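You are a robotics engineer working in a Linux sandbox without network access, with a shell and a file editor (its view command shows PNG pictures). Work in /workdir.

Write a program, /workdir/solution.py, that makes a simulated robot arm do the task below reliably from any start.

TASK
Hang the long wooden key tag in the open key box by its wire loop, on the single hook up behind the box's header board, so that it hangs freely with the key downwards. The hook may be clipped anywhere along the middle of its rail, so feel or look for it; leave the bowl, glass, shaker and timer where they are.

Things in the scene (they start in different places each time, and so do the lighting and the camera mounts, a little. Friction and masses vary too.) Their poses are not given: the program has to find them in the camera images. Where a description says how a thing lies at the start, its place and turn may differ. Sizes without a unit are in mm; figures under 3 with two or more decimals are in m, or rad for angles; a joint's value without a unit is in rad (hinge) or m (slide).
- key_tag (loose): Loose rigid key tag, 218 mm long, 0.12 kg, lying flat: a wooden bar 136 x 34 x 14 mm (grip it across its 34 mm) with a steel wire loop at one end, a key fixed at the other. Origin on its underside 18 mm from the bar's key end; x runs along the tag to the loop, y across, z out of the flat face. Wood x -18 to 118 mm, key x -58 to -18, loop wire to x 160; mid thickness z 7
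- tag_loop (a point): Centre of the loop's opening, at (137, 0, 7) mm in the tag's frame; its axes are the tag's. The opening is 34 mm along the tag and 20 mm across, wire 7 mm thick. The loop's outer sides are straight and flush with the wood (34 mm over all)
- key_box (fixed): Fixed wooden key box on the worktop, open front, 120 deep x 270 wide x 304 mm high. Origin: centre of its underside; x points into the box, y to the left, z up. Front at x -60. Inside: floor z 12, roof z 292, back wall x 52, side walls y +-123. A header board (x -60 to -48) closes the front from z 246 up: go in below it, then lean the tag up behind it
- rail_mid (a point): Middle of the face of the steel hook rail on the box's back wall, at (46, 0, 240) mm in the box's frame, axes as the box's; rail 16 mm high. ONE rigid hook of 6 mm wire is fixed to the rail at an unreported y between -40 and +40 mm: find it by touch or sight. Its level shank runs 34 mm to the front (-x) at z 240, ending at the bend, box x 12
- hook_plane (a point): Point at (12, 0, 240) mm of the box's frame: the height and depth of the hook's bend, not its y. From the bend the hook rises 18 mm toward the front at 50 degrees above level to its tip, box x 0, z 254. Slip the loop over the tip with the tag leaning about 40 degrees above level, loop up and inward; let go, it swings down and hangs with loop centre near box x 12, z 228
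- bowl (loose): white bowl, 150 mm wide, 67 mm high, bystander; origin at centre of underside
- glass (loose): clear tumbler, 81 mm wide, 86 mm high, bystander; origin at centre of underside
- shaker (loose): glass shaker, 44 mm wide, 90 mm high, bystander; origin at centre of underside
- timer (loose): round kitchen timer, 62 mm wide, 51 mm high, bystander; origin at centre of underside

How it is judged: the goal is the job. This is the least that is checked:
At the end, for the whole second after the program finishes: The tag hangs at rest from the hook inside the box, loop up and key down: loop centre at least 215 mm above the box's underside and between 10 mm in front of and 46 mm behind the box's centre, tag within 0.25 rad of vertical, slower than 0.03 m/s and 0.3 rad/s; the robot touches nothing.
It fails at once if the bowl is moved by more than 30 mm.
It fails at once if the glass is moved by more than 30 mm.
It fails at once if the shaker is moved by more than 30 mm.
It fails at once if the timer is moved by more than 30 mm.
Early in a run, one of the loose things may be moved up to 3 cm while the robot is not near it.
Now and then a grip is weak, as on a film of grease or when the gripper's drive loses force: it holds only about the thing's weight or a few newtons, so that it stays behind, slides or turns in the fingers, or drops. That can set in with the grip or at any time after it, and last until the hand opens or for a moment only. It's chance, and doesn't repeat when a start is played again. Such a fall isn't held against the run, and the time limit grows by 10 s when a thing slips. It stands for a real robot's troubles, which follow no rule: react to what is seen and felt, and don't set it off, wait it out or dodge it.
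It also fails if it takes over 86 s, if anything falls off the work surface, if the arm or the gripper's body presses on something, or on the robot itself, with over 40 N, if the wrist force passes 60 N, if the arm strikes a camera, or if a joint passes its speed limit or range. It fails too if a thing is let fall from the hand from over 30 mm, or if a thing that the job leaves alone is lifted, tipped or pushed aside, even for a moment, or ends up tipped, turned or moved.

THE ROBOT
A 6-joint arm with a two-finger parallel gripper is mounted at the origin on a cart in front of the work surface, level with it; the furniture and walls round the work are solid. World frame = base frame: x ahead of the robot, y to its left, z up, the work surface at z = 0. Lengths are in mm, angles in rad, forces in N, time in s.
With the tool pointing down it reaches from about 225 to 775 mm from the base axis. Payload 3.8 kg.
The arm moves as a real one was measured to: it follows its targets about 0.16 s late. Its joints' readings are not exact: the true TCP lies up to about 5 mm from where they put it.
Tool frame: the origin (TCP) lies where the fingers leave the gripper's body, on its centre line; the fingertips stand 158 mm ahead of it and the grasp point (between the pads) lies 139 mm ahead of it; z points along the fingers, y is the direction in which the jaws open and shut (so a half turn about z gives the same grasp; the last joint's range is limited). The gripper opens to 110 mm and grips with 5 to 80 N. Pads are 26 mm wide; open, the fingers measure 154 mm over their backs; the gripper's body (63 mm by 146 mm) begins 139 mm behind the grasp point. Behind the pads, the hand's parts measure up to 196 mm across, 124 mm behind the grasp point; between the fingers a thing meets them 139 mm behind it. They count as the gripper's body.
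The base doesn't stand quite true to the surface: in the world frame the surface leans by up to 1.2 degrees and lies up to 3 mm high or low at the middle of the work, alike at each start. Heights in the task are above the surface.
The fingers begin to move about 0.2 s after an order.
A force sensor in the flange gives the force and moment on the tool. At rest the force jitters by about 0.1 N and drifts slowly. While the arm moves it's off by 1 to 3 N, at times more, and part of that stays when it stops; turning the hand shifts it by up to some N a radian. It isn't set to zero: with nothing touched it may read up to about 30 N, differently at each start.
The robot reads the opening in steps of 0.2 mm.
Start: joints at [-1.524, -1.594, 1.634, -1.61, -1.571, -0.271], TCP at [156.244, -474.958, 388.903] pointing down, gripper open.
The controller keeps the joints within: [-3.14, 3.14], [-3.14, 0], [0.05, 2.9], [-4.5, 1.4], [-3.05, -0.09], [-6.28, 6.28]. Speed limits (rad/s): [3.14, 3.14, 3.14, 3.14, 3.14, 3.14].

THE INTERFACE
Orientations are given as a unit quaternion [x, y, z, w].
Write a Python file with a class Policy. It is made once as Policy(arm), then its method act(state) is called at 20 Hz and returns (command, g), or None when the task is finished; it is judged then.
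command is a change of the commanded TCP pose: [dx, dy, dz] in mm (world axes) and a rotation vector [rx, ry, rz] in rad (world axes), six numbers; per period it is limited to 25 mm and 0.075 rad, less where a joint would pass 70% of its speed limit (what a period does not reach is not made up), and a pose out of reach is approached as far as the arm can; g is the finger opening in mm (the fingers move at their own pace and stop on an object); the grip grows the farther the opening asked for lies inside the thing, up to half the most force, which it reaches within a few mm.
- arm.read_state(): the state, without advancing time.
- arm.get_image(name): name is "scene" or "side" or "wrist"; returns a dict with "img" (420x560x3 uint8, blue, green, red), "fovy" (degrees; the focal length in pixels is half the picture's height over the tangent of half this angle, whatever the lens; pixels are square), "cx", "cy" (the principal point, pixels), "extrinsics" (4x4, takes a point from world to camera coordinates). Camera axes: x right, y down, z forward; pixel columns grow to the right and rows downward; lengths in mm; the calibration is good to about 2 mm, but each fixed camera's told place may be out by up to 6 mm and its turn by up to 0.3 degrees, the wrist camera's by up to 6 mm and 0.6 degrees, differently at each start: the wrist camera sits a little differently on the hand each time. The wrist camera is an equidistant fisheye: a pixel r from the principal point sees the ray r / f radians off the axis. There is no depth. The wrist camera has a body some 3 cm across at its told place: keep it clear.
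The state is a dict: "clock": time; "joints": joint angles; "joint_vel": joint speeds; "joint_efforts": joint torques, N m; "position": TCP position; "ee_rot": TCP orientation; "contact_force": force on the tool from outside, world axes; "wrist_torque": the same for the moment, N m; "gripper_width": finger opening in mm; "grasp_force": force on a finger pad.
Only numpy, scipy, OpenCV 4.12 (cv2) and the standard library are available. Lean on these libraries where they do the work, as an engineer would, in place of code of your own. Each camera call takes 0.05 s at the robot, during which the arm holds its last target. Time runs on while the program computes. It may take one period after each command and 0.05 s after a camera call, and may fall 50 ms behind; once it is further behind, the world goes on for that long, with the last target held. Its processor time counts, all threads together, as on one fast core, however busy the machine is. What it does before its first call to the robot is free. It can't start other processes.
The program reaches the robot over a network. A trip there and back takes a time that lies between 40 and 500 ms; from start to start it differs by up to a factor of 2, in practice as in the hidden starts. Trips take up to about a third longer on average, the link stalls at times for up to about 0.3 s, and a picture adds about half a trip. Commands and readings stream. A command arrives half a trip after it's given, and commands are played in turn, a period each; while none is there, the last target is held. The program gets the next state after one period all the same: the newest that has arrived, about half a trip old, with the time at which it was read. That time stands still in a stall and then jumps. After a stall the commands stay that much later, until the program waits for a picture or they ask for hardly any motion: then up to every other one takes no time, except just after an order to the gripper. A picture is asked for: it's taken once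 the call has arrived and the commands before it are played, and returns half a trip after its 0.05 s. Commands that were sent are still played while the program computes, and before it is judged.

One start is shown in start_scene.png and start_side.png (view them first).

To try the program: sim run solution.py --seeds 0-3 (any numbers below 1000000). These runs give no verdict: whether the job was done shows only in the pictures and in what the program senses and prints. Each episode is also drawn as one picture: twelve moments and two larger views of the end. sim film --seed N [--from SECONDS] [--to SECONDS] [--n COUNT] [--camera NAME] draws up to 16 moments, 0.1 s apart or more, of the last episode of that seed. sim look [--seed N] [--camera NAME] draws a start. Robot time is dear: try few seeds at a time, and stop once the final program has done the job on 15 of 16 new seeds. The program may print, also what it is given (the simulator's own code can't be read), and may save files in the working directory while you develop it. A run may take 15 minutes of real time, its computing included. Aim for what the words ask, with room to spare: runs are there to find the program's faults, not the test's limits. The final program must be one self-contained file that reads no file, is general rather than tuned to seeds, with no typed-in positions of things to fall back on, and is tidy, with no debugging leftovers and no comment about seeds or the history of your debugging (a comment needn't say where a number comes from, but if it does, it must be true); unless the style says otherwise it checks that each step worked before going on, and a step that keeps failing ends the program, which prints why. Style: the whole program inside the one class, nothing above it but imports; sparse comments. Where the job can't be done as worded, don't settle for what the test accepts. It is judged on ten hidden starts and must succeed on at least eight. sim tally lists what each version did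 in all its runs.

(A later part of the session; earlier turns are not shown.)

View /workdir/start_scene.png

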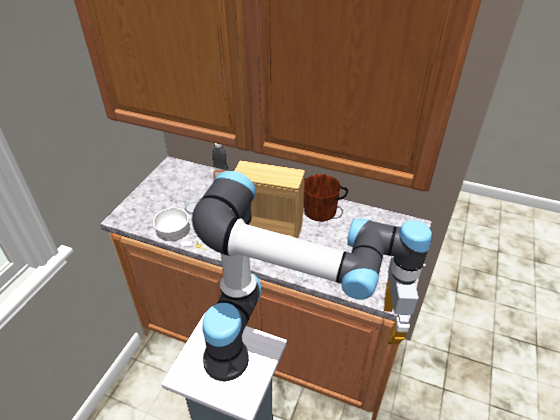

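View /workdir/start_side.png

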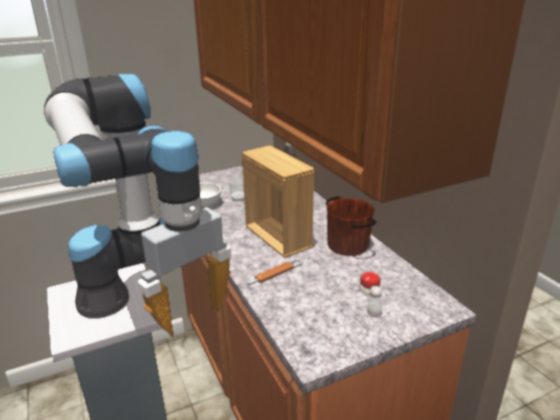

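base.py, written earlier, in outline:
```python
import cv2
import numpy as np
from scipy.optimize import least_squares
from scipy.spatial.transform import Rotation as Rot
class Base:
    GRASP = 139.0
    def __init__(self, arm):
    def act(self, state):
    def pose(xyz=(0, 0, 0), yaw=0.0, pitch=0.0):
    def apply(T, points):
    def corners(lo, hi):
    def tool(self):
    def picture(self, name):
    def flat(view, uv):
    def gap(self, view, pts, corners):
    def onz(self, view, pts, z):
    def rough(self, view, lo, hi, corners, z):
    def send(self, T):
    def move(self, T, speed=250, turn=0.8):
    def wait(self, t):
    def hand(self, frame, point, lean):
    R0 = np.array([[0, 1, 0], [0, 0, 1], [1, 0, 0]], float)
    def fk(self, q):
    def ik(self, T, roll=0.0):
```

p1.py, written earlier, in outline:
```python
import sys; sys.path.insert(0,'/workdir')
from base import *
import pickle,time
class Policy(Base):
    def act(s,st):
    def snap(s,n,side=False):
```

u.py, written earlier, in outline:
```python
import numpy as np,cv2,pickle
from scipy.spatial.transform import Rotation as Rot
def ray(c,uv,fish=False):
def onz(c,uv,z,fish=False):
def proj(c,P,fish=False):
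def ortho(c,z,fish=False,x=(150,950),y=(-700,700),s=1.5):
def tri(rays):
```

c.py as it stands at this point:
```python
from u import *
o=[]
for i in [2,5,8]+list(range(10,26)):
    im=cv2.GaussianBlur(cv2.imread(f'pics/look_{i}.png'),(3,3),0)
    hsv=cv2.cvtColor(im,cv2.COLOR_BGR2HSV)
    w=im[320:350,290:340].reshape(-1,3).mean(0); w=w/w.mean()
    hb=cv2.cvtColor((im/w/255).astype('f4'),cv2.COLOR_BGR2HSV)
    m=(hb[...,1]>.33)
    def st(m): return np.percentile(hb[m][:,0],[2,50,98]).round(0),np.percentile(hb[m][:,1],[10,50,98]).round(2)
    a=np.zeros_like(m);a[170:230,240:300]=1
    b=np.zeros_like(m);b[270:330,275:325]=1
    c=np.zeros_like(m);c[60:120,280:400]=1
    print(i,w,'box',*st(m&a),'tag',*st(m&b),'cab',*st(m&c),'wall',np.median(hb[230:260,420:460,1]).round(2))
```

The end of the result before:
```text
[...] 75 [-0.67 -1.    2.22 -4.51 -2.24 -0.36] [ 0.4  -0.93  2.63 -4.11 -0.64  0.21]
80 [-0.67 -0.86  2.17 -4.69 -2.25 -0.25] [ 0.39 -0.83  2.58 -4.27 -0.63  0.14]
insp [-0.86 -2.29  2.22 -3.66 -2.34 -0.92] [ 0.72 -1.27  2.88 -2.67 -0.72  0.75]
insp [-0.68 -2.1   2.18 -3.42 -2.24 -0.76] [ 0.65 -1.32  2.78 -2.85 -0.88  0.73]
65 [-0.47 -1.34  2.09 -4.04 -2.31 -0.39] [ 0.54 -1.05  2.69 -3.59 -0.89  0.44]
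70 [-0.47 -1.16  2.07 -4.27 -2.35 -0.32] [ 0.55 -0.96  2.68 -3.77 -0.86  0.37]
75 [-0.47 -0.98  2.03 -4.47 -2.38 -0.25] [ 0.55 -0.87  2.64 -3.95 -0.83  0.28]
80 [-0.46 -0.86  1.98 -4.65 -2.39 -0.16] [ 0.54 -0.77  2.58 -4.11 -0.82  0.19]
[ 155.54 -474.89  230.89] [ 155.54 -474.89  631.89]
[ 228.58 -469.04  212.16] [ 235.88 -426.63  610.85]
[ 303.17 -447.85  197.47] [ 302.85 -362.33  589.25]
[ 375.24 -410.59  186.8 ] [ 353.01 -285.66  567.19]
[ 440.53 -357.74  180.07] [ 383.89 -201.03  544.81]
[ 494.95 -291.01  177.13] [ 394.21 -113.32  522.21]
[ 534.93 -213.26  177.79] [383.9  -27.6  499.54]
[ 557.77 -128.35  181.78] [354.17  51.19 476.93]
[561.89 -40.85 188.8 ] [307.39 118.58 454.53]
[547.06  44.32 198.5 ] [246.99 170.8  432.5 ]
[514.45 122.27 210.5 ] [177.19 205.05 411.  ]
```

```bash
cd /workdir; cat > p2.py <<'E'
import sys; sys.path.insert(0,'/workdir')
from base import *
from p1 import Policy as P1
import pickle,time
class Policy(P1):
    def run(s):
        s.cmd=s.tool(); s.d={}
        v=s.d['side']=s.picture('side')
        B=s.rough(v,(27,.3,.1),(65,.56,2),s.corners((-60,-135,0),(60,135,304)),150)
        T=s.rough(v,(15,.38,.1),(42,.8,2),s.corners((-68,-17,0),(68,17,14)),7)@s.pose((-50,0,0))
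        s.d['B']=B;s.d['T']=T
        R=np.radians; flip=s.pose(yaw=np.pi); I=np.eye(4)
        hub=s.hand(I,(410,-100,200),R(10))@s.pose(yaw=np.pi/2)
        yield from s.travel(hub,1.5,1.6)
        yield from s.travel(s.hand(B,(-130,0,200),R(50))@flip,3,1.8)
        yield from s.snap('b0')
        yield from s.move(s.hand(B,(-45,0,190),R(72))@flip)
        yield from s.snap('b1',True)
        yield from s.move(s.hand(B,(-45,0,160),R(72))@flip)
        yield from s.snap('b2')
        yield from s.move(s.hand(B,(-130,0,200),R(50))@flip)
        yield from s.travel(hub,1.5,1.8)
        s.opening=70
        yield from s.travel(s.hand(T,(45,0,70),R(5)),0,1.8)
        yield from s.snap('t1')
        yield from s.move(s.hand(T,(45,0,32),0),100)
        yield from s.snap('t2')
        f0=s.state['contact_force'][2]
        for i in range(50):
            yield s.send(s.pose((0,0,-.5))@s.cmd)
            if s.state['contact_force'][2]-f0>4: break
        z=s.state['position'][2]; print('touch',z-158,s.cmd[2,3]-158)
        for i in range(12):
            yield s.send(s.pose((0,0,z+2.5-s.cmd[2,3]))@s.cmd)
        for st,c,o in s.tr[-24:]: print('%.2f cmd %.2f z %.2f f %.2f'%(st['clock'],c[2,3]-158,st['position'][2]-158,st['contact_force'][2]-f0))
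        s.opening=20
        yield from s.wait(.8)
        yield from s.snap('t3')
        yield from s.move(s.hand(T,(35,0,70),0),100)
        yield from s.snap('h0')
        yield from s.move(s.hand(I,(450,-80,130),R(30)),200)
        yield from s.move(s.hand(B,(-150,0,130),R(45)),200)
        yield from s.move(s.hand(B,(-113,0,123),R(55)),100)
        yield from s.snap('h1',True)
        yield from s.move(s.hand(B,(-90,0,150),R(55)),100)
        yield from s.snap('h2')
        s.d['tr']=s.tr
        pickle.dump(s.d,open('/workdir/d/p2_%d.pkl'%B[1,3],'wb'))
E
sim run p2.py --seeds 0-2
```

```text
seed 0: ran (27.02 s, 0.06 s of it while the program computed)
  peaks (forces smoothed over 0.04 s; joint_speed as a share of its limit): {'wrist_N': 8.57, 'joint_speed': 0.63}
  printed:
    wb [0.95 1.   1.05]
    rough (np.float64(0.30191394738842), array([624.72,  95.2 ,  -0.24]))
    wb [0.95 1.   1.05]
    rough (np.float64(0.7032662797769913), array([ 515.53, -243.85,    0.18]))
    b0 4.5833 [ 0.17 -1.79  2.45 -3.04 -1.85  3.32] [ 0.   -0.01  0.  ] [ 6.58 -5.08 -5.39] 109.92800000000001 0.0
    b1 6.3167 [ 0.14 -1.26  2.47 -3.99 -1.9   3.17] [0.01 0.   0.01] [ 4.17 -4.53 -3.95] 109.92800000000001 0.0
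    b2 7.9 [ 0.14 -1.15  2.47 -4.1  -1.9   3.17] [ 0.01 -0.    0.01] [ 4.47 -4.62 -3.7 ] 109.92800000000001 0.0
    t1 13.2333 [-0.73 -1.37  1.88 -2.14 -1.5  -0.9 ] [ 0.    0.01 -0.  ] [ -4.77   1.69 -10.72] 70.06400000000001 0.0
    t2 14.7667 [-0.69 -1.28  1.86 -2.15 -1.57 -0.86] [ 0.05 -0.01  0.19] [-5.88  1.98 -7.36] 70.06400000000001 1.3691967667546123
    touch 12.490734470886508 9.0
    14.27 cmd 13.00 z 13.45 f -1.60
    14.31 cmd 13.00 z 13.31 f -0.78
    14.36 cmd 13.00 z 13.25 f -0.60
    14.41 cmd 13.00 z 13.22 f -0.06
    14.46 cmd 12.50 z 13.20 f -0.10
    14.85 cmd 12.00 z 13.19 f 0.15
    14.89 cmd 11.50 z 13.19 f 0.51
    14.93 cmd 11.00 z 13.19 f -0.13
    14.97 cmd 10.50 z 13.19 f -0.02
    15.04 cmd 10.00 z 13.15 f 0.13
    15.08 cmd 9.50 z 13.03 f 1.40
    15.15 cmd 9.00 z 12.71 f 3.56
    15.19 cmd 14.99 z 12.49 f 5.71
    15.24 cmd 14.99 z 12.02 f -2.32
    15.29 cmd 14.99 z 11.34 f -2.29
    15.34 cmd 14.99 z 10.81 f -2.41
    15.40 cmd 14.99 z 10.23 f -2.18
    15.45 cmd 14.99 z 10.23 f -3.79
    15.50 cmd 14.99 z 11.54 f -3.02
    15.54 cmd 14.99 z 12.77 f -3.01
    15.57 cmd 14.99 z 13.51 f -2.50
    15.62 cmd 14.99 z 14.21 f -3.15
    15.70 cmd 14.99 z 14.70 f -3.08
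    15.75 cmd 14.99 z 14.85 f -3.61
    t3 17.5667 [-0.69 -1.28  1.86 -2.15 -1.57 -0.86] [ 0.01 -0.01  0.01] [ -4.72   1.69 -11.32] 19.932000000000002 0.0
    h0 19.1 [-0.7  -1.34  1.83 -2.06 -1.57 -0.88] [0. 0. 0.] [ -4.92   1.3  -10.55] 19.932000000000002 0.0
    h1 23.7833 [ 0.19 -1.43  2.56 -3.62 -1.92  0.26] [ 0.01 -0.    0.01] [ -0.43   3.15 -15.14] 19.932000000000002 0.0
    h2 25.6417 [ 0.16 -1.49  2.49 -3.5  -1.89  0.24] [ 0.01 -0.    0.01] [ -0.68   3.69 -16.08] 19.932000000000002 0.0
seed 1: ran (28.38 s, 0.05 s of it while the program computed)
  peaks (forces smoothed over 0.04 s; joint_speed as a share of its limit): {'wrist_N': 29.21, 'joint_speed': 0.67}
  printed:
    wb [0.91 1.   1.09]
    rough (np.float64(0.28561304392548864), array([623.75, 179.52,   0.14]))
    wb [0.91 1.   1.09]
    rough (np.float64(0.6286801262287581), array([ 510.82, -251.34,    0.13]))
    b0 4.5417 [-0.03 -1.89  2.53 -3.08 -1.44  3.03] [-0. -0. -0.] [-8.25 -4.2  -8.55] 109.92800000000001 0.0
    b1 6.2667 [-0.02 -1.27  2.54 -4.09 -1.42  3.09] [-0. -0.  0.] [-7.77 -4.21 -9.77] 109.92800000000001 0.0
    b2 7.8 [-0.02 -1.15  2.54 -4.22 -1.42  3.09] [ 0. -0. -0.] [-7.48 -4.39 -8.93] 109.92800000000001 0.0
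    t1 13.1167 [-0.74 -1.37  1.88 -2.14 -1.51 -0.86] [ 0.96  0.12 -1.23] [ 2.    0.93 -1.54] 70.06400000000001 0.0
    t2 14.6 [-0.7  -1.28  1.86 -2.15 -1.57 -0.83] [ 0.96  0.12 -1.24] [ 2.49  0.56 -2.35] 70.06400000000001 0.0
    touch -1.0722180687775733 -3.5
    15.64 cmd 2.00 z 4.68 f -0.69
    15.72 cmd 1.50 z 3.94 f -0.64
    15.76 cmd 1.00 z 3.51 f -0.63
    15.81 cmd 0.50 z 3.03 f -0.58
    15.86 cmd 0.00 z 2.58 f -0.49
    15.91 cmd -0.50 z 2.13 f -0.67
    15.97 cmd -1.00 z 1.58 f -0.12
    16.01 cmd -1.50 z 1.17 f -0.00
    16.03 cmd -2.00 z 0.92 f -0.17
    16.12 cmd -2.50 z 0.09 f -0.29
    16.14 cmd -3.00 z -0.16 f -0.33
    16.22 cmd -3.50 z -0.83 f 3.11
    16.25 cmd 1.43 z -1.07 f 5.21
    16.31 cmd 1.43 z -1.43 f 10.59
    16.37 cmd 1.43 z -1.75 f 16.21
    16.40 cmd 1.43 z -1.91 f 19.46
    16.45 cmd 1.43 z -2.16 f 24.72
    16.48 cmd 1.43 z -2.32 f 28.45
    16.56 cmd 1.43 z -1.78 f 15.46
    16.60 cmd 1.43 z -1.15 f 6.05
    16.67 cmd 1.43 z -0.51 f 0.81
    16.70 cmd 1.43 z -0.31 f 0.25
    16.76 cmd 1.43 z -0.07 f -0.04
    16.82 cmd 1.43 z 0.07 f 0.25
    t3 18.5333 [-0.7  -1.26  1.87 -2.18 -1.57 -0.83] [ 0.97  0.11 -1.22] [ 2.23  0.28 -2.09] 32.163000000000004 38.81937475486211
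    h0 20.2333 [-0.71 -1.34  1.83 -2.06 -1.57 -0.84] [ 0.91  0.16 -1.39] [ 2.22  0.16 -5.06] 32.163000000000004 38.86008921374014
    h1 25.15 [-0.03 -1.49  2.65 -3.68 -1.43 -0.1 ] [ 0.91  0.11 -1.43] [-2.71 -0.45 -1.67] 32.163000000000004 38.86589387017011
    h2 27.0167 [-0.02 -1.55  2.57 -3.54 -1.44 -0.09] [ 0.91  0.12 -1.46] [-2.6  -0.58 -2.31] 32.163000000000004 38.86600494266531
seed 2: stopped at 3.34 s: the force at the wrist passed 60 N (3.34 s, 0.06 s of it while the program computed)
  peaks (forces smoothed over 0.04 s; joint_speed as a share of its limit): {'wrist_N': 60.81, 'joint_speed': 0.62}
  printed:
    wb [0.94 1.   1.05]
    rough (np.float64(2.293202065870977), array([617.29, 108.71,  -0.19]))
    wb [0.94 1.   1.05]
    rough (np.float64(0.48400172214638226), array([ 498.91, -277.08,   -0.03]))
seed 0 drawn, picture: /workdir/pics/film_9_0.png
seed 1 drawn, picture: /workdir/pics/film_9_1.png
seed 2 drawn, picture: /workdir/pics/film_9_2.png
3 run
```

```bash
cd /workdir; python3 -c "
from u import *
o=[]
for n in ['95','179']:
  d=pickle.load(open(f'd/p2_{n}.pkl','rb'))
  o+=[d[k]['img'] for k in ['b0','b1','b2','t1','t3','h1']]
cv2.imwrite('m.png',np.vstack([np.hstack(o[i*3:i*3+3]) for i in range(4)]))
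"
```

View /workdir/m.png

View /workdir/pics/film_9_2.png

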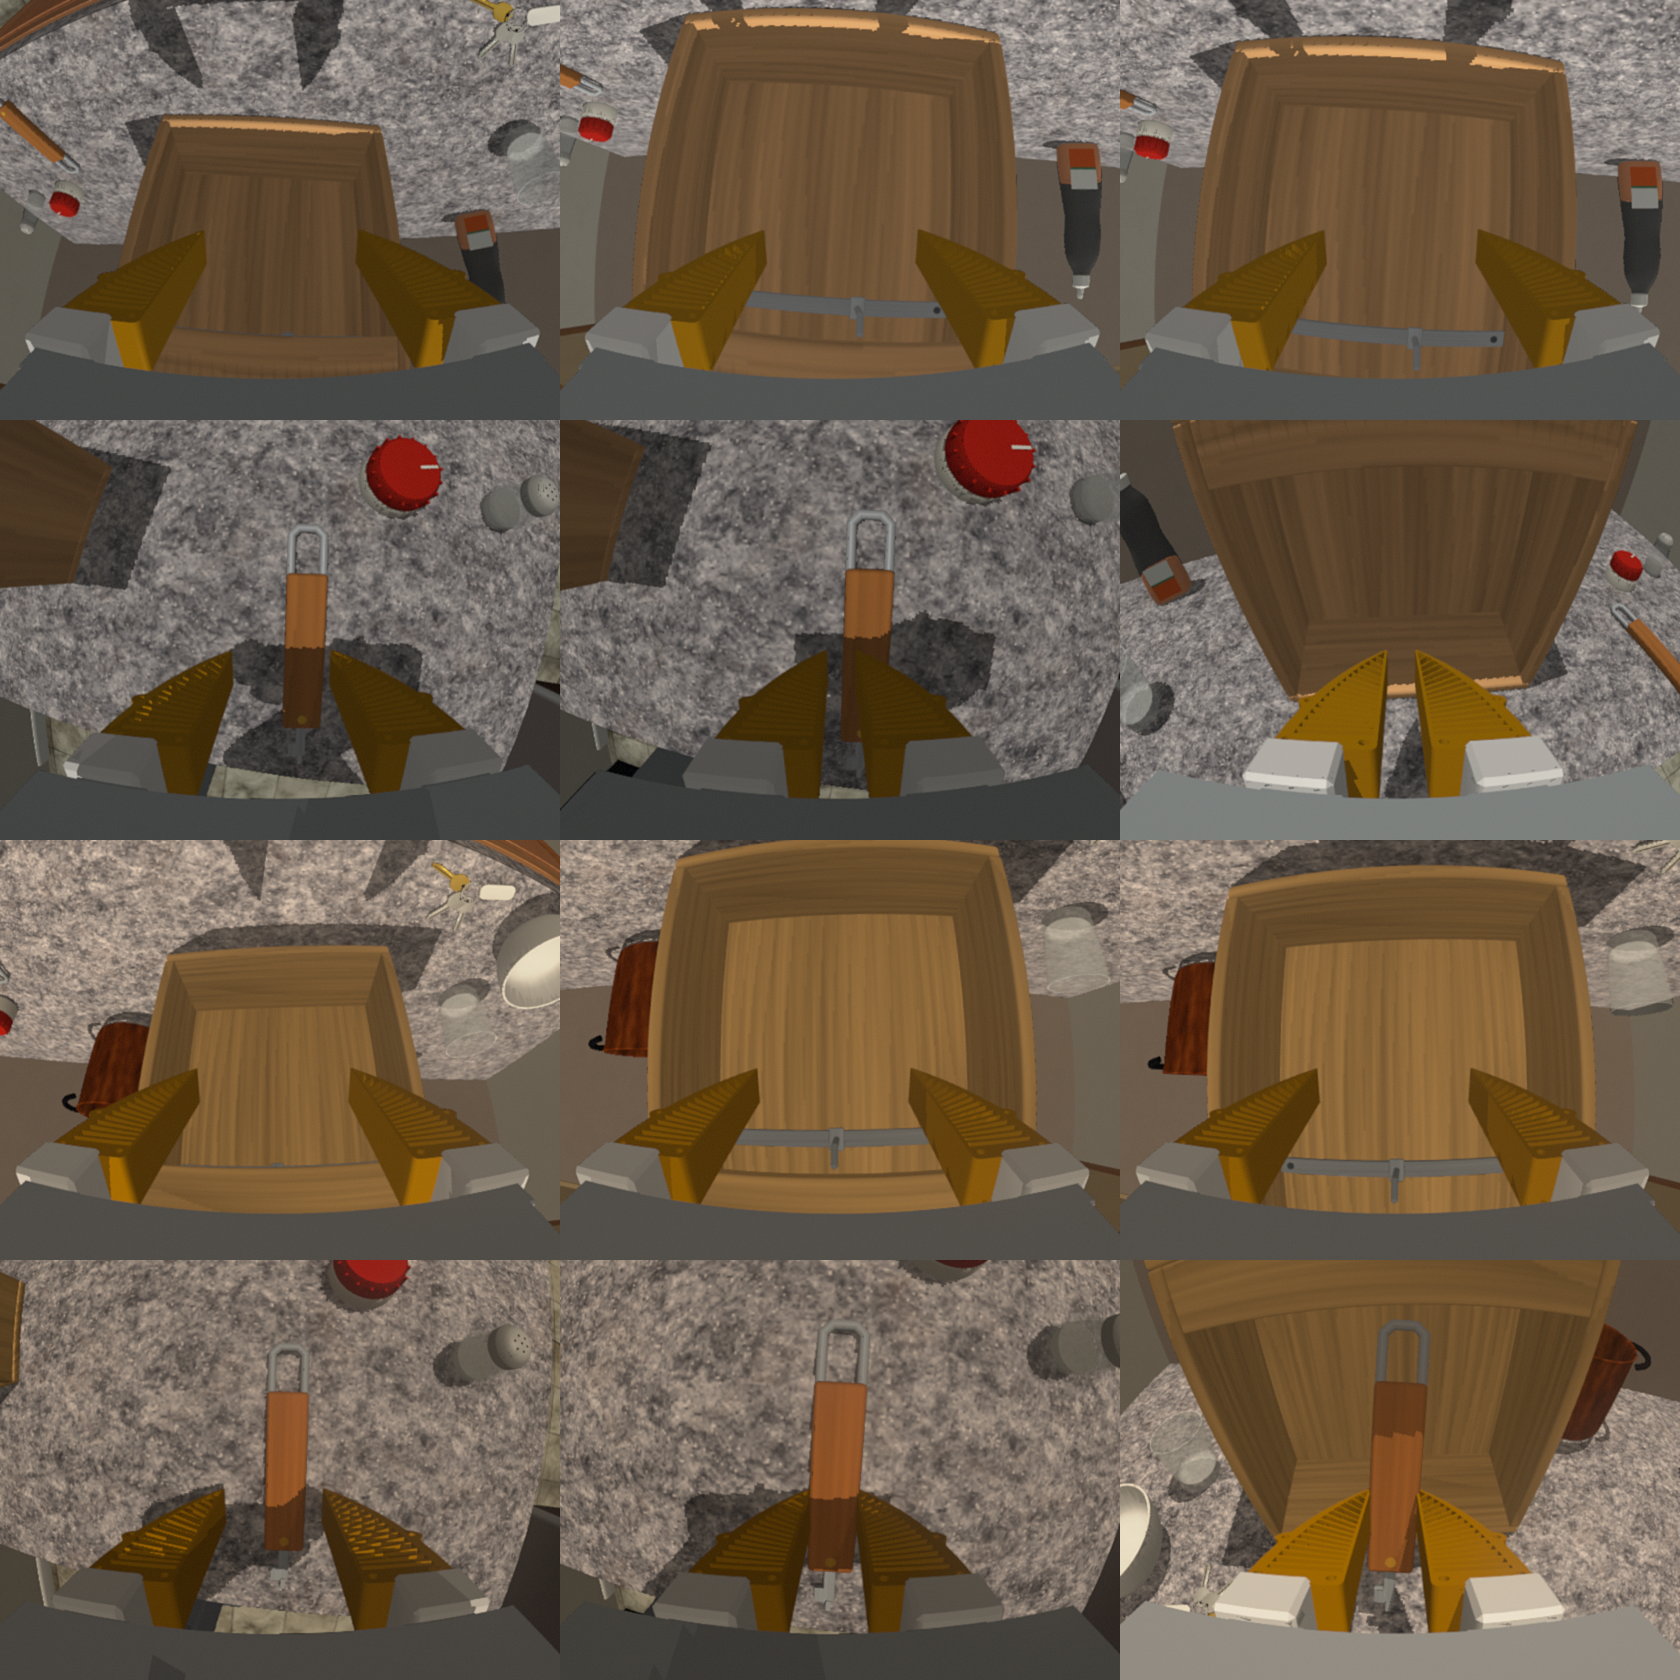

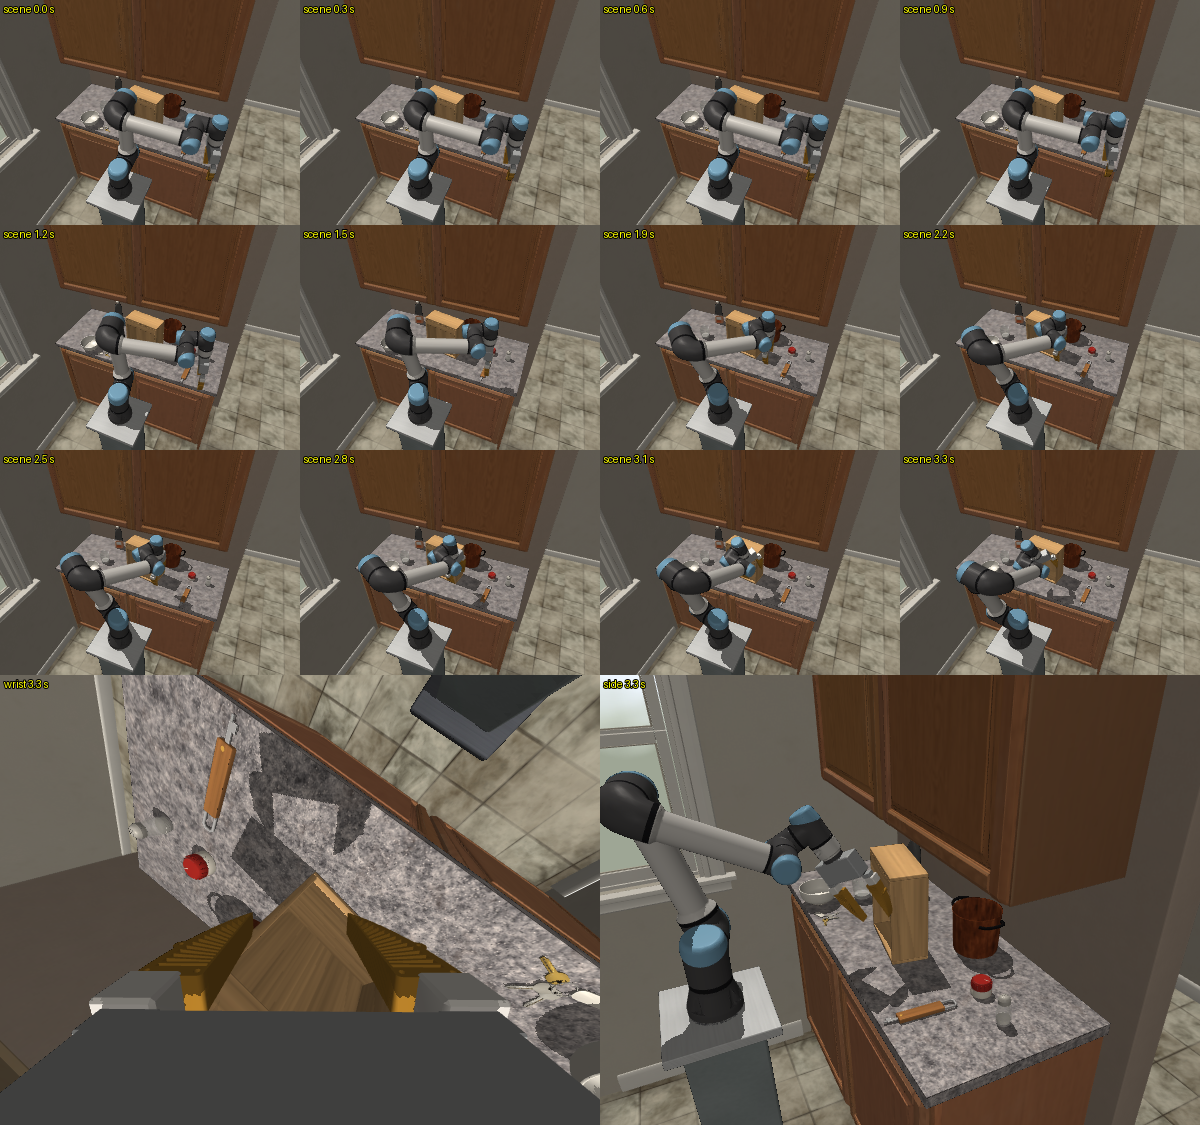

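```bash
cd /workdir; python3 -c "
from u import *
o=[]
for n,k in [('95','h1'),('179','h1'),('179','b1'),('95','t1')]:
  im=pickle.load(open(f'd/p2_{n}.pkl','rb'))[k]['img']
  L=np.log(cv2.GaussianBlur(im,(3,3),0).astype('f4')+4)
  a=L[...,2]-L[...,1];b=L[...,1]-L[...,0]
  cm=lambda x:cv2.applyColorMap(np.clip(x*255,0,255).astype('u1'),cv2.COLORMAP_TURBO)
  o.append(np.hstack([im,cm(a/.8),cm(b/1.2)]))
cv2.imwrite('m.png',np.vstack(o))
d=pickle.load(open(f'd/p2_179.pkl','rb'));e=pickle.load(open(f'd/p2_95.pkl','rb'))
cv2.imwrite('m2.png',cv2.resize(np.hstack([d['t1']['img'][40:360,230:340],e['t1']['img'][40:360,250:360],d['h1']['img'][40:360,220:330],e['b1']['img'][100:420,240:350]]),None,fx=4,fy=4,interpolation=cv2.INTER_CUBIC))
"
```

View /workdir/m.png

View /workdir/m2.png

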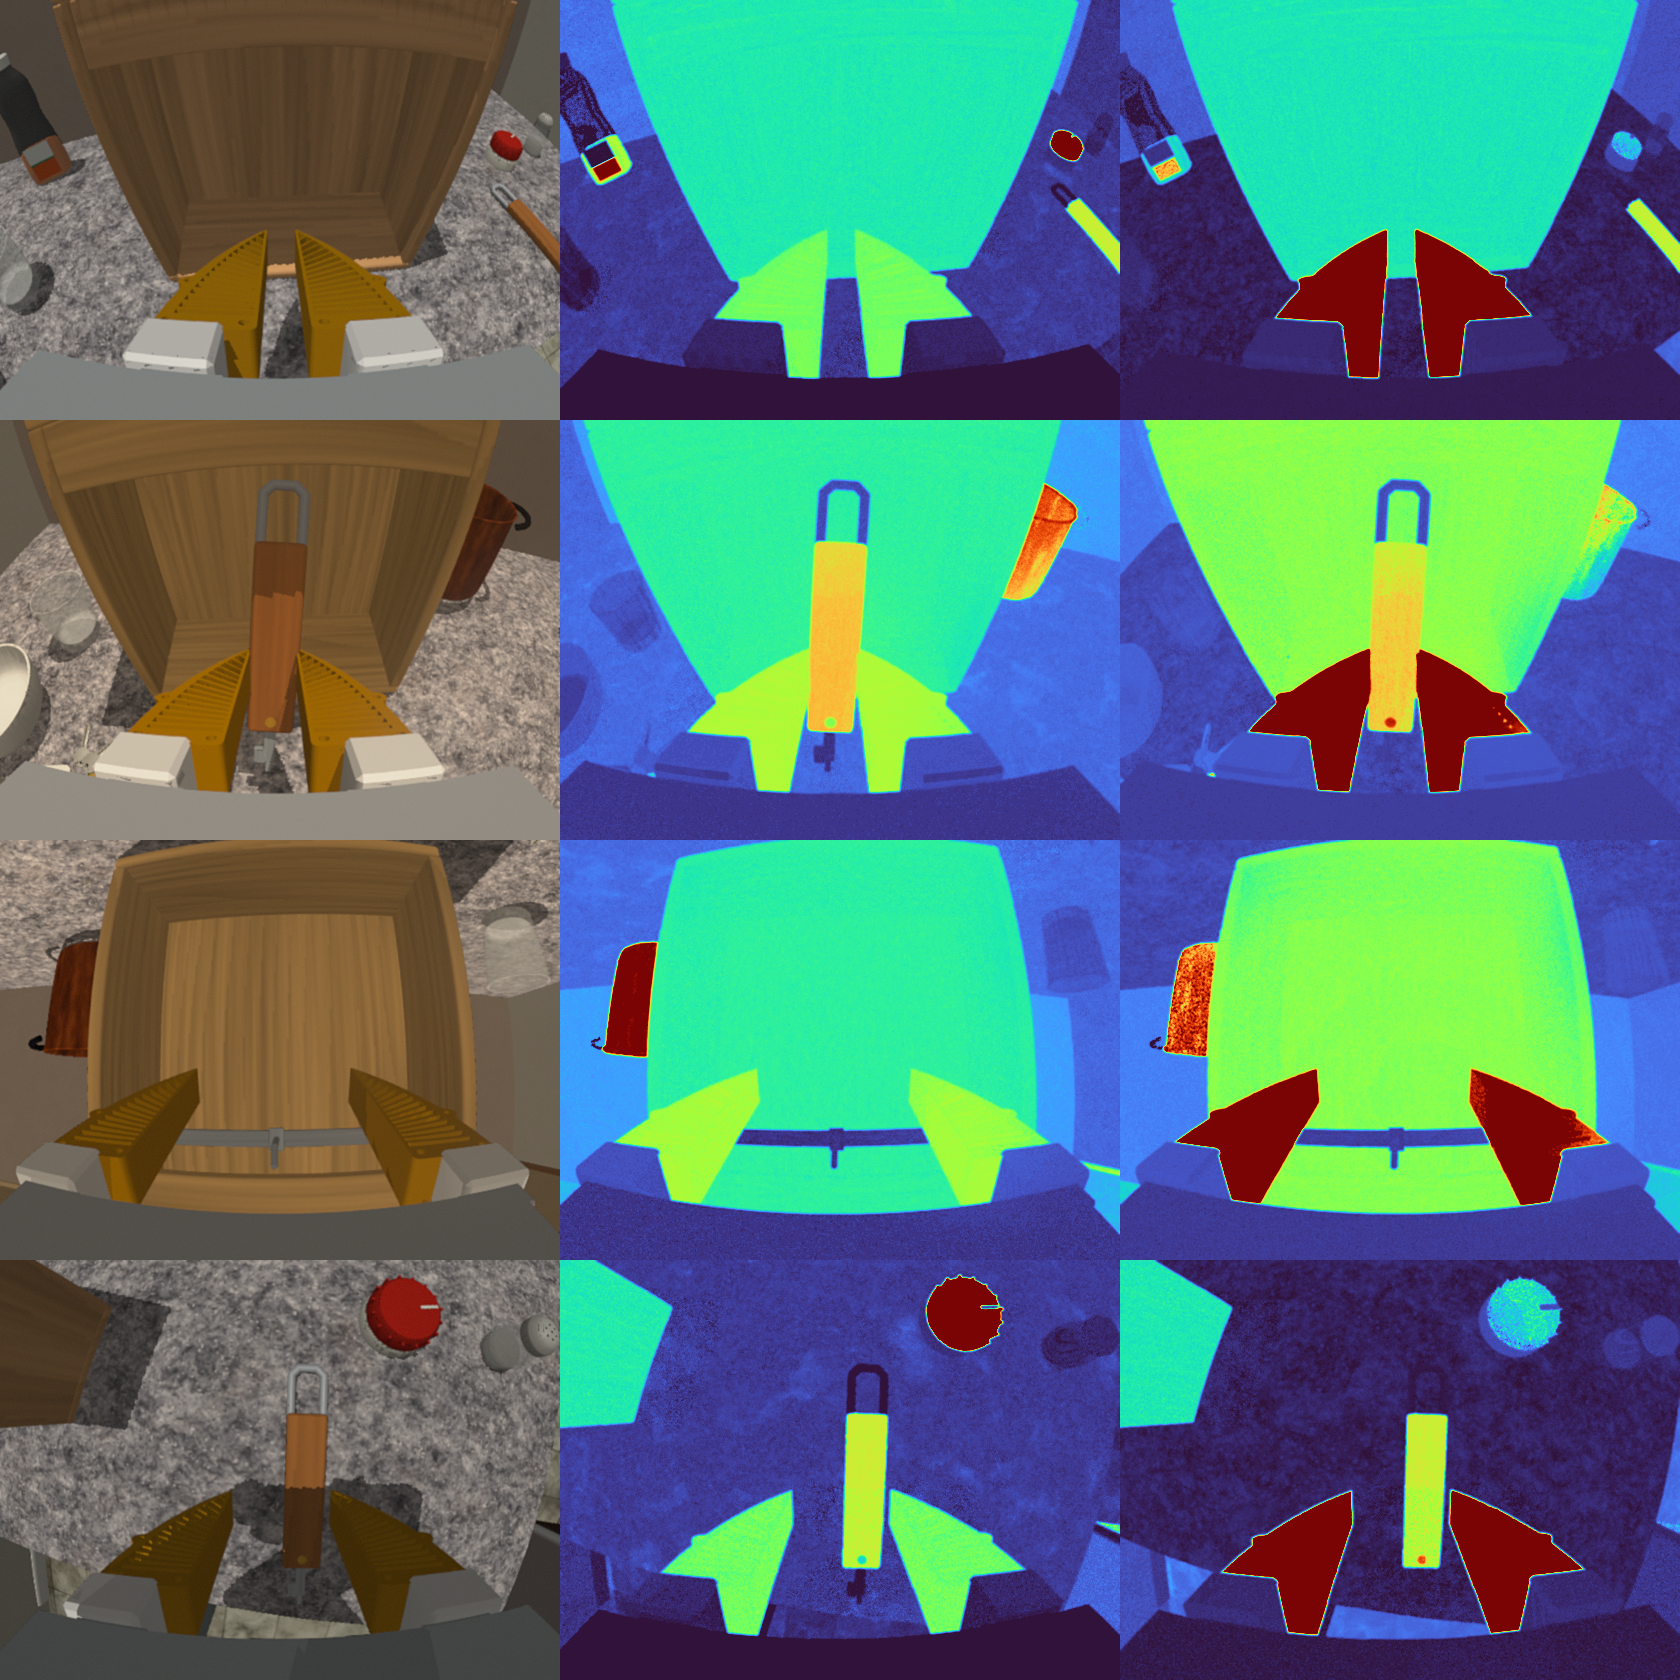

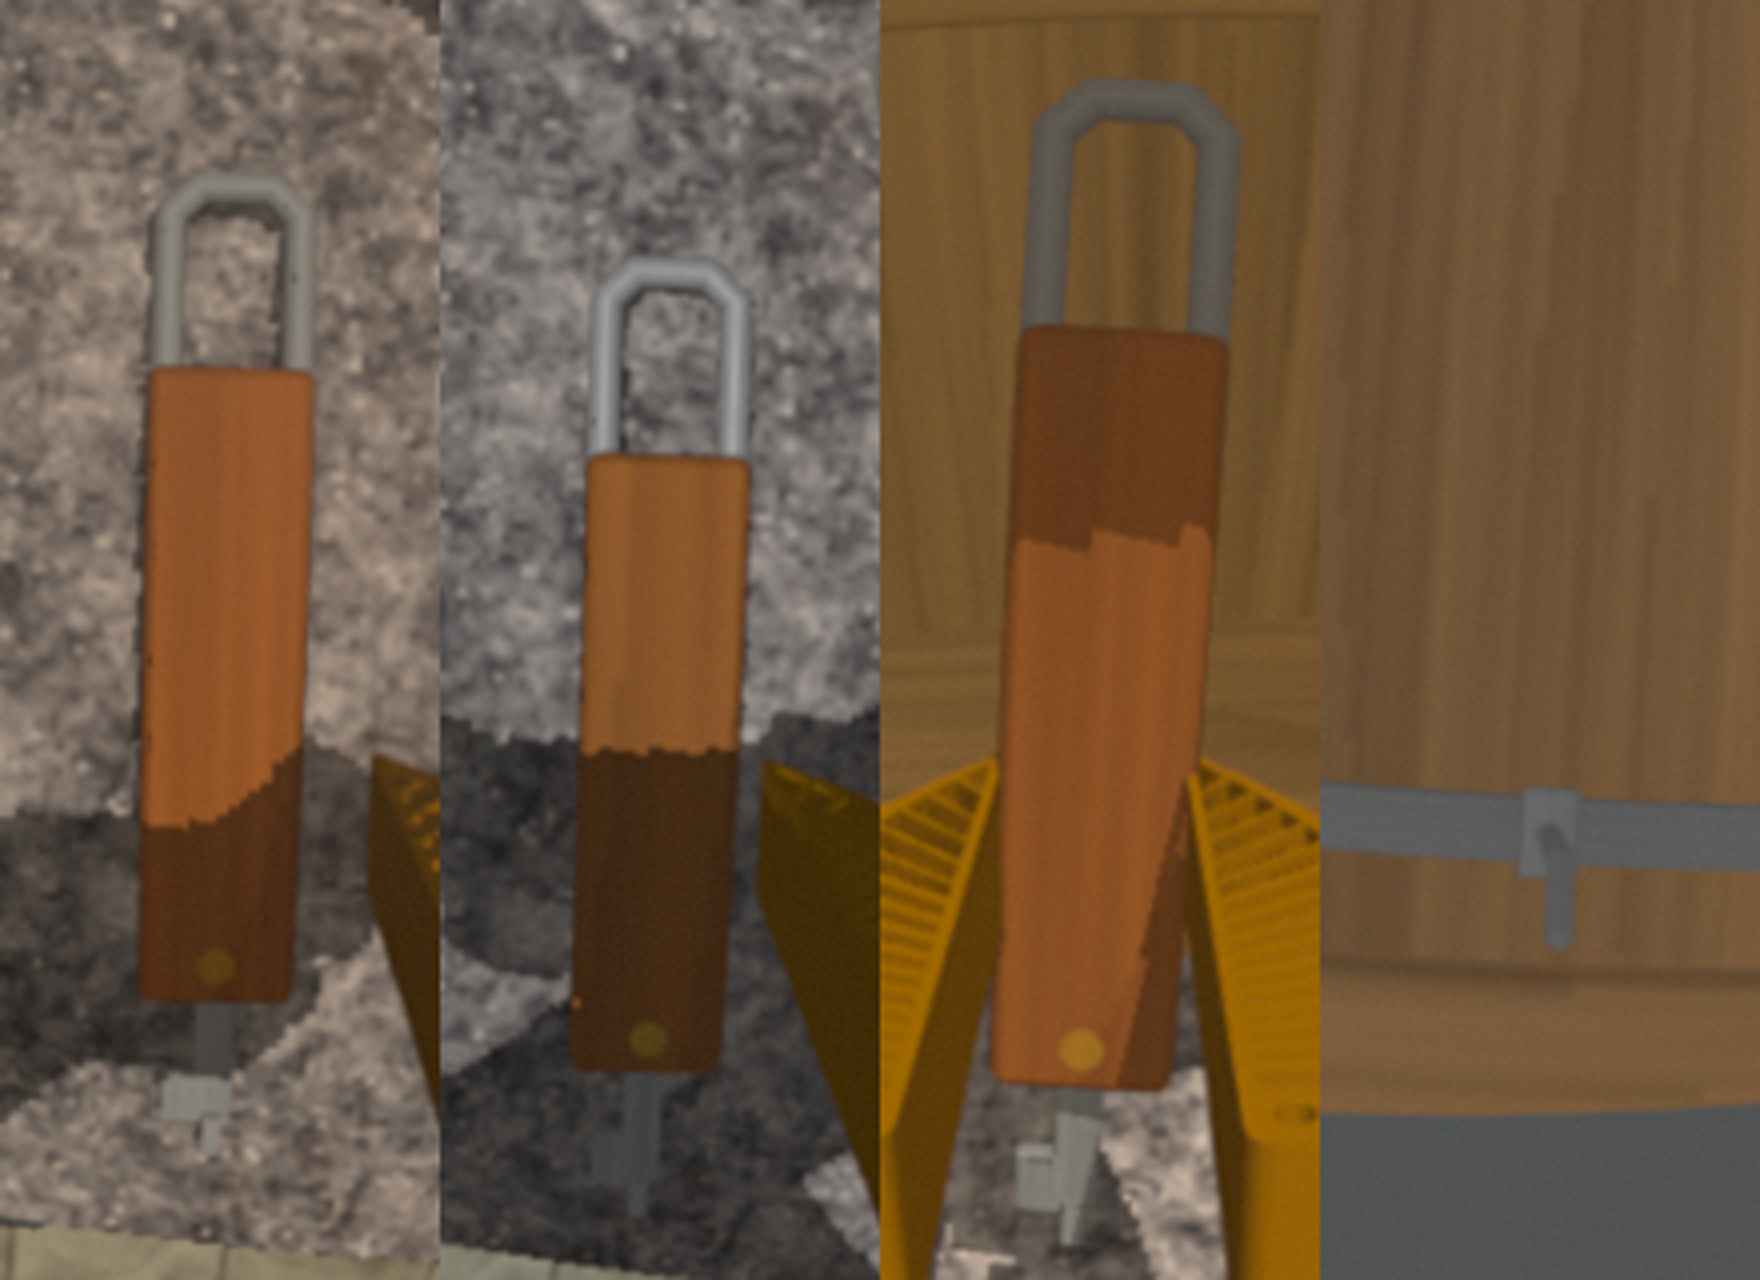

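```bash
cd /workdir; cat > c.py <<'E'
from u import *
def ch(im):
    L=np.log(cv2.GaussianBlur(im,(3,3),0).astype('f4')+4); return np.dstack([L[...,2]-L[...,1],L[...,1]-L[...,0]])
def white(im,c):
    px=im[::4,::4].reshape(-1,3);cc=c[::4,::4].reshape(-1,2)
    return np.median(cc[(px.min(1)>.7*px.max(1))&(px.max(1)<250)&(px.min(1)>60)],0)
o=[]
for i in [2,5,8]+list(range(10,26)):
    im=cv2.imread(f'pics/look_{i}.png');c=ch(im);w=white(im,c);c=c-w
    m=cv2.erode((c.sum(2)>.4).astype('u1'),np.ones((3,3)))>0
    a=np.zeros_like(m);a[170:230,240:300]=1
    t=np.zeros_like(m);t[135:165,240:300]=1
    b=np.zeros_like(m);b[270:330,275:325]=1
    k=np.zeros_like(m);k[60:120,280:400]=1
    print(i,w,'box',np.median(c[m&a],0),'top',np.percentile(c[t&(im[...,2]>170)&(c.sum(2)>.3)],10,axis=0),'tag',np.median(c[m&b],0),'cab',np.median(c[m&k],0),'wall',np.median(c[230:260,420:460],(0,1)))
for n in ['95','179']:
  d=pickle.load(open(f'd/p2_{n}.pkl','rb'))
  for k in ['b1','t1','h1']:
    im=d[k]['img'];c=ch(im);w=white(im,c);print(n,k,w,np.median(c[395:415],(0,1)),np.median(c[150:200,285:300],(0,1))-w,np.median(c[100:150,200:240],(0,1))-w)
E
python3 c.py
```

```text
2 [0.075 0.105] box [0.217 0.37 ] top [0.091 0.341] tag [0.451 0.493] cab [0.447 0.419] wall [0.074 0.027]
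5 [0.039 0.065] box [0.221 0.349] top [0.047 0.275] tag [0.358 0.52 ] cab [0.439 0.412] wall [0.075 0.026]
8 [0.056 0.073] box [0.212 0.311] top [0.048 0.272] tag [0.389 0.491] cab [0.436 0.413] wall [0.073 0.02 ]
10 [0.051 0.062] box [0.237 0.322] top [0.085 0.319] tag [0.377 0.428] cab [0.46  0.464] wall [0.079 0.054]
11 [0.067 0.058] box [0.224 0.371] top [0.006 0.294] tag [0.394 0.576] cab [0.47  0.453] wall [0.096 0.066]
12 [0.049 0.036] box [0.239 0.339] top [0.113 0.298] tag [0.369 0.524] cab [0.462 0.468] wall [0.08  0.035]
13 [0.032 0.067] box [0.238 0.314] top [0.037 0.248] tag [0.376 0.438] cab [0.441 0.421] wall [0.077 0.017]
14 [0.082 0.115] box [0.235 0.282] top [0.023 0.284] tag [0.352 0.364] cab [0.457 0.416] wall [0.081 0.025]
15 [0.048 0.067] box [0.256 0.281] top [0.055 0.271] tag [0.342 0.405] cab [0.452 0.427] wall [0.081 0.028]
16 [0.069 0.078] box [0.204 0.313] top [0.161 0.328] tag [0.37  0.378] cab [0.451 0.461] wall [0.083 0.063]
17 [0.054 0.064] box [0.226 0.311] top [0.137 0.268] tag [0.351 0.379] cab [0.443 0.436] wall [0.081 0.029]
18 [0.037 0.07 ] box [0.232 0.314] top [0.072 0.27 ] tag [0.384 0.491] cab [0.446 0.42 ] wall [0.083 0.023]
19 [0.041 0.059] box [0.228 0.37 ] top [0.077 0.319] tag [0.41  0.516] cab [0.447 0.441] wall [0.08  0.031]
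20 [0.071 0.085] box [0.211 0.353] top [0.174 0.333] tag [0.421 0.502] cab [0.457 0.454] wall [0.081 0.04 ]
21 [0.043 0.061] box [0.213 0.354] top [0.143 0.323] tag [0.425 0.53 ] cab [0.458 0.465] wall [0.087 0.053]
22 [0.047 0.062] box [0.227 0.408] top [0.107 0.377] tag [0.425 0.534] cab [0.459 0.464] wall [0.083 0.054]
23 [0.098 0.078] box [0.23  0.392] top [0.163 0.375] tag [0.404 0.541] cab [0.456 0.461] wall [0.086 0.07 ]
24 [0.064 0.076] box [0.18  0.341] top [0.097 0.327] tag [0.377 0.517] cab [0.444 0.424] wall [0.075 0.033]
25 [0.05  0.071] box [0.249 0.35 ] top [0.211 0.334] tag [0.426 0.564] cab [0.46  0.446] wall [0.078 0.031]
95 b1 [0.038 0.025] [-0.023  0.012] [0.235 0.369] [0.235 0.369]
95 t1 [0.043 0.026] [-0.028  0.014] [0.405 0.644] [ 0.004 -0.001]
95 h1 [0.038 0.024] [-0.031  0.015] [0.238 0.382] [0.239 0.382]
179 b1 [0.071 0.087] [0.036 0.063] [0.226 0.475] [0.226 0.475]
179 t1 [0.102 0.092] [0.041 0.072] [0.416 0.569] [0.007 0.004]
179 h1 [0.092 0.09 ] [0.041 0.071] [0.425 0.65 ] [0.205 0.473]
```

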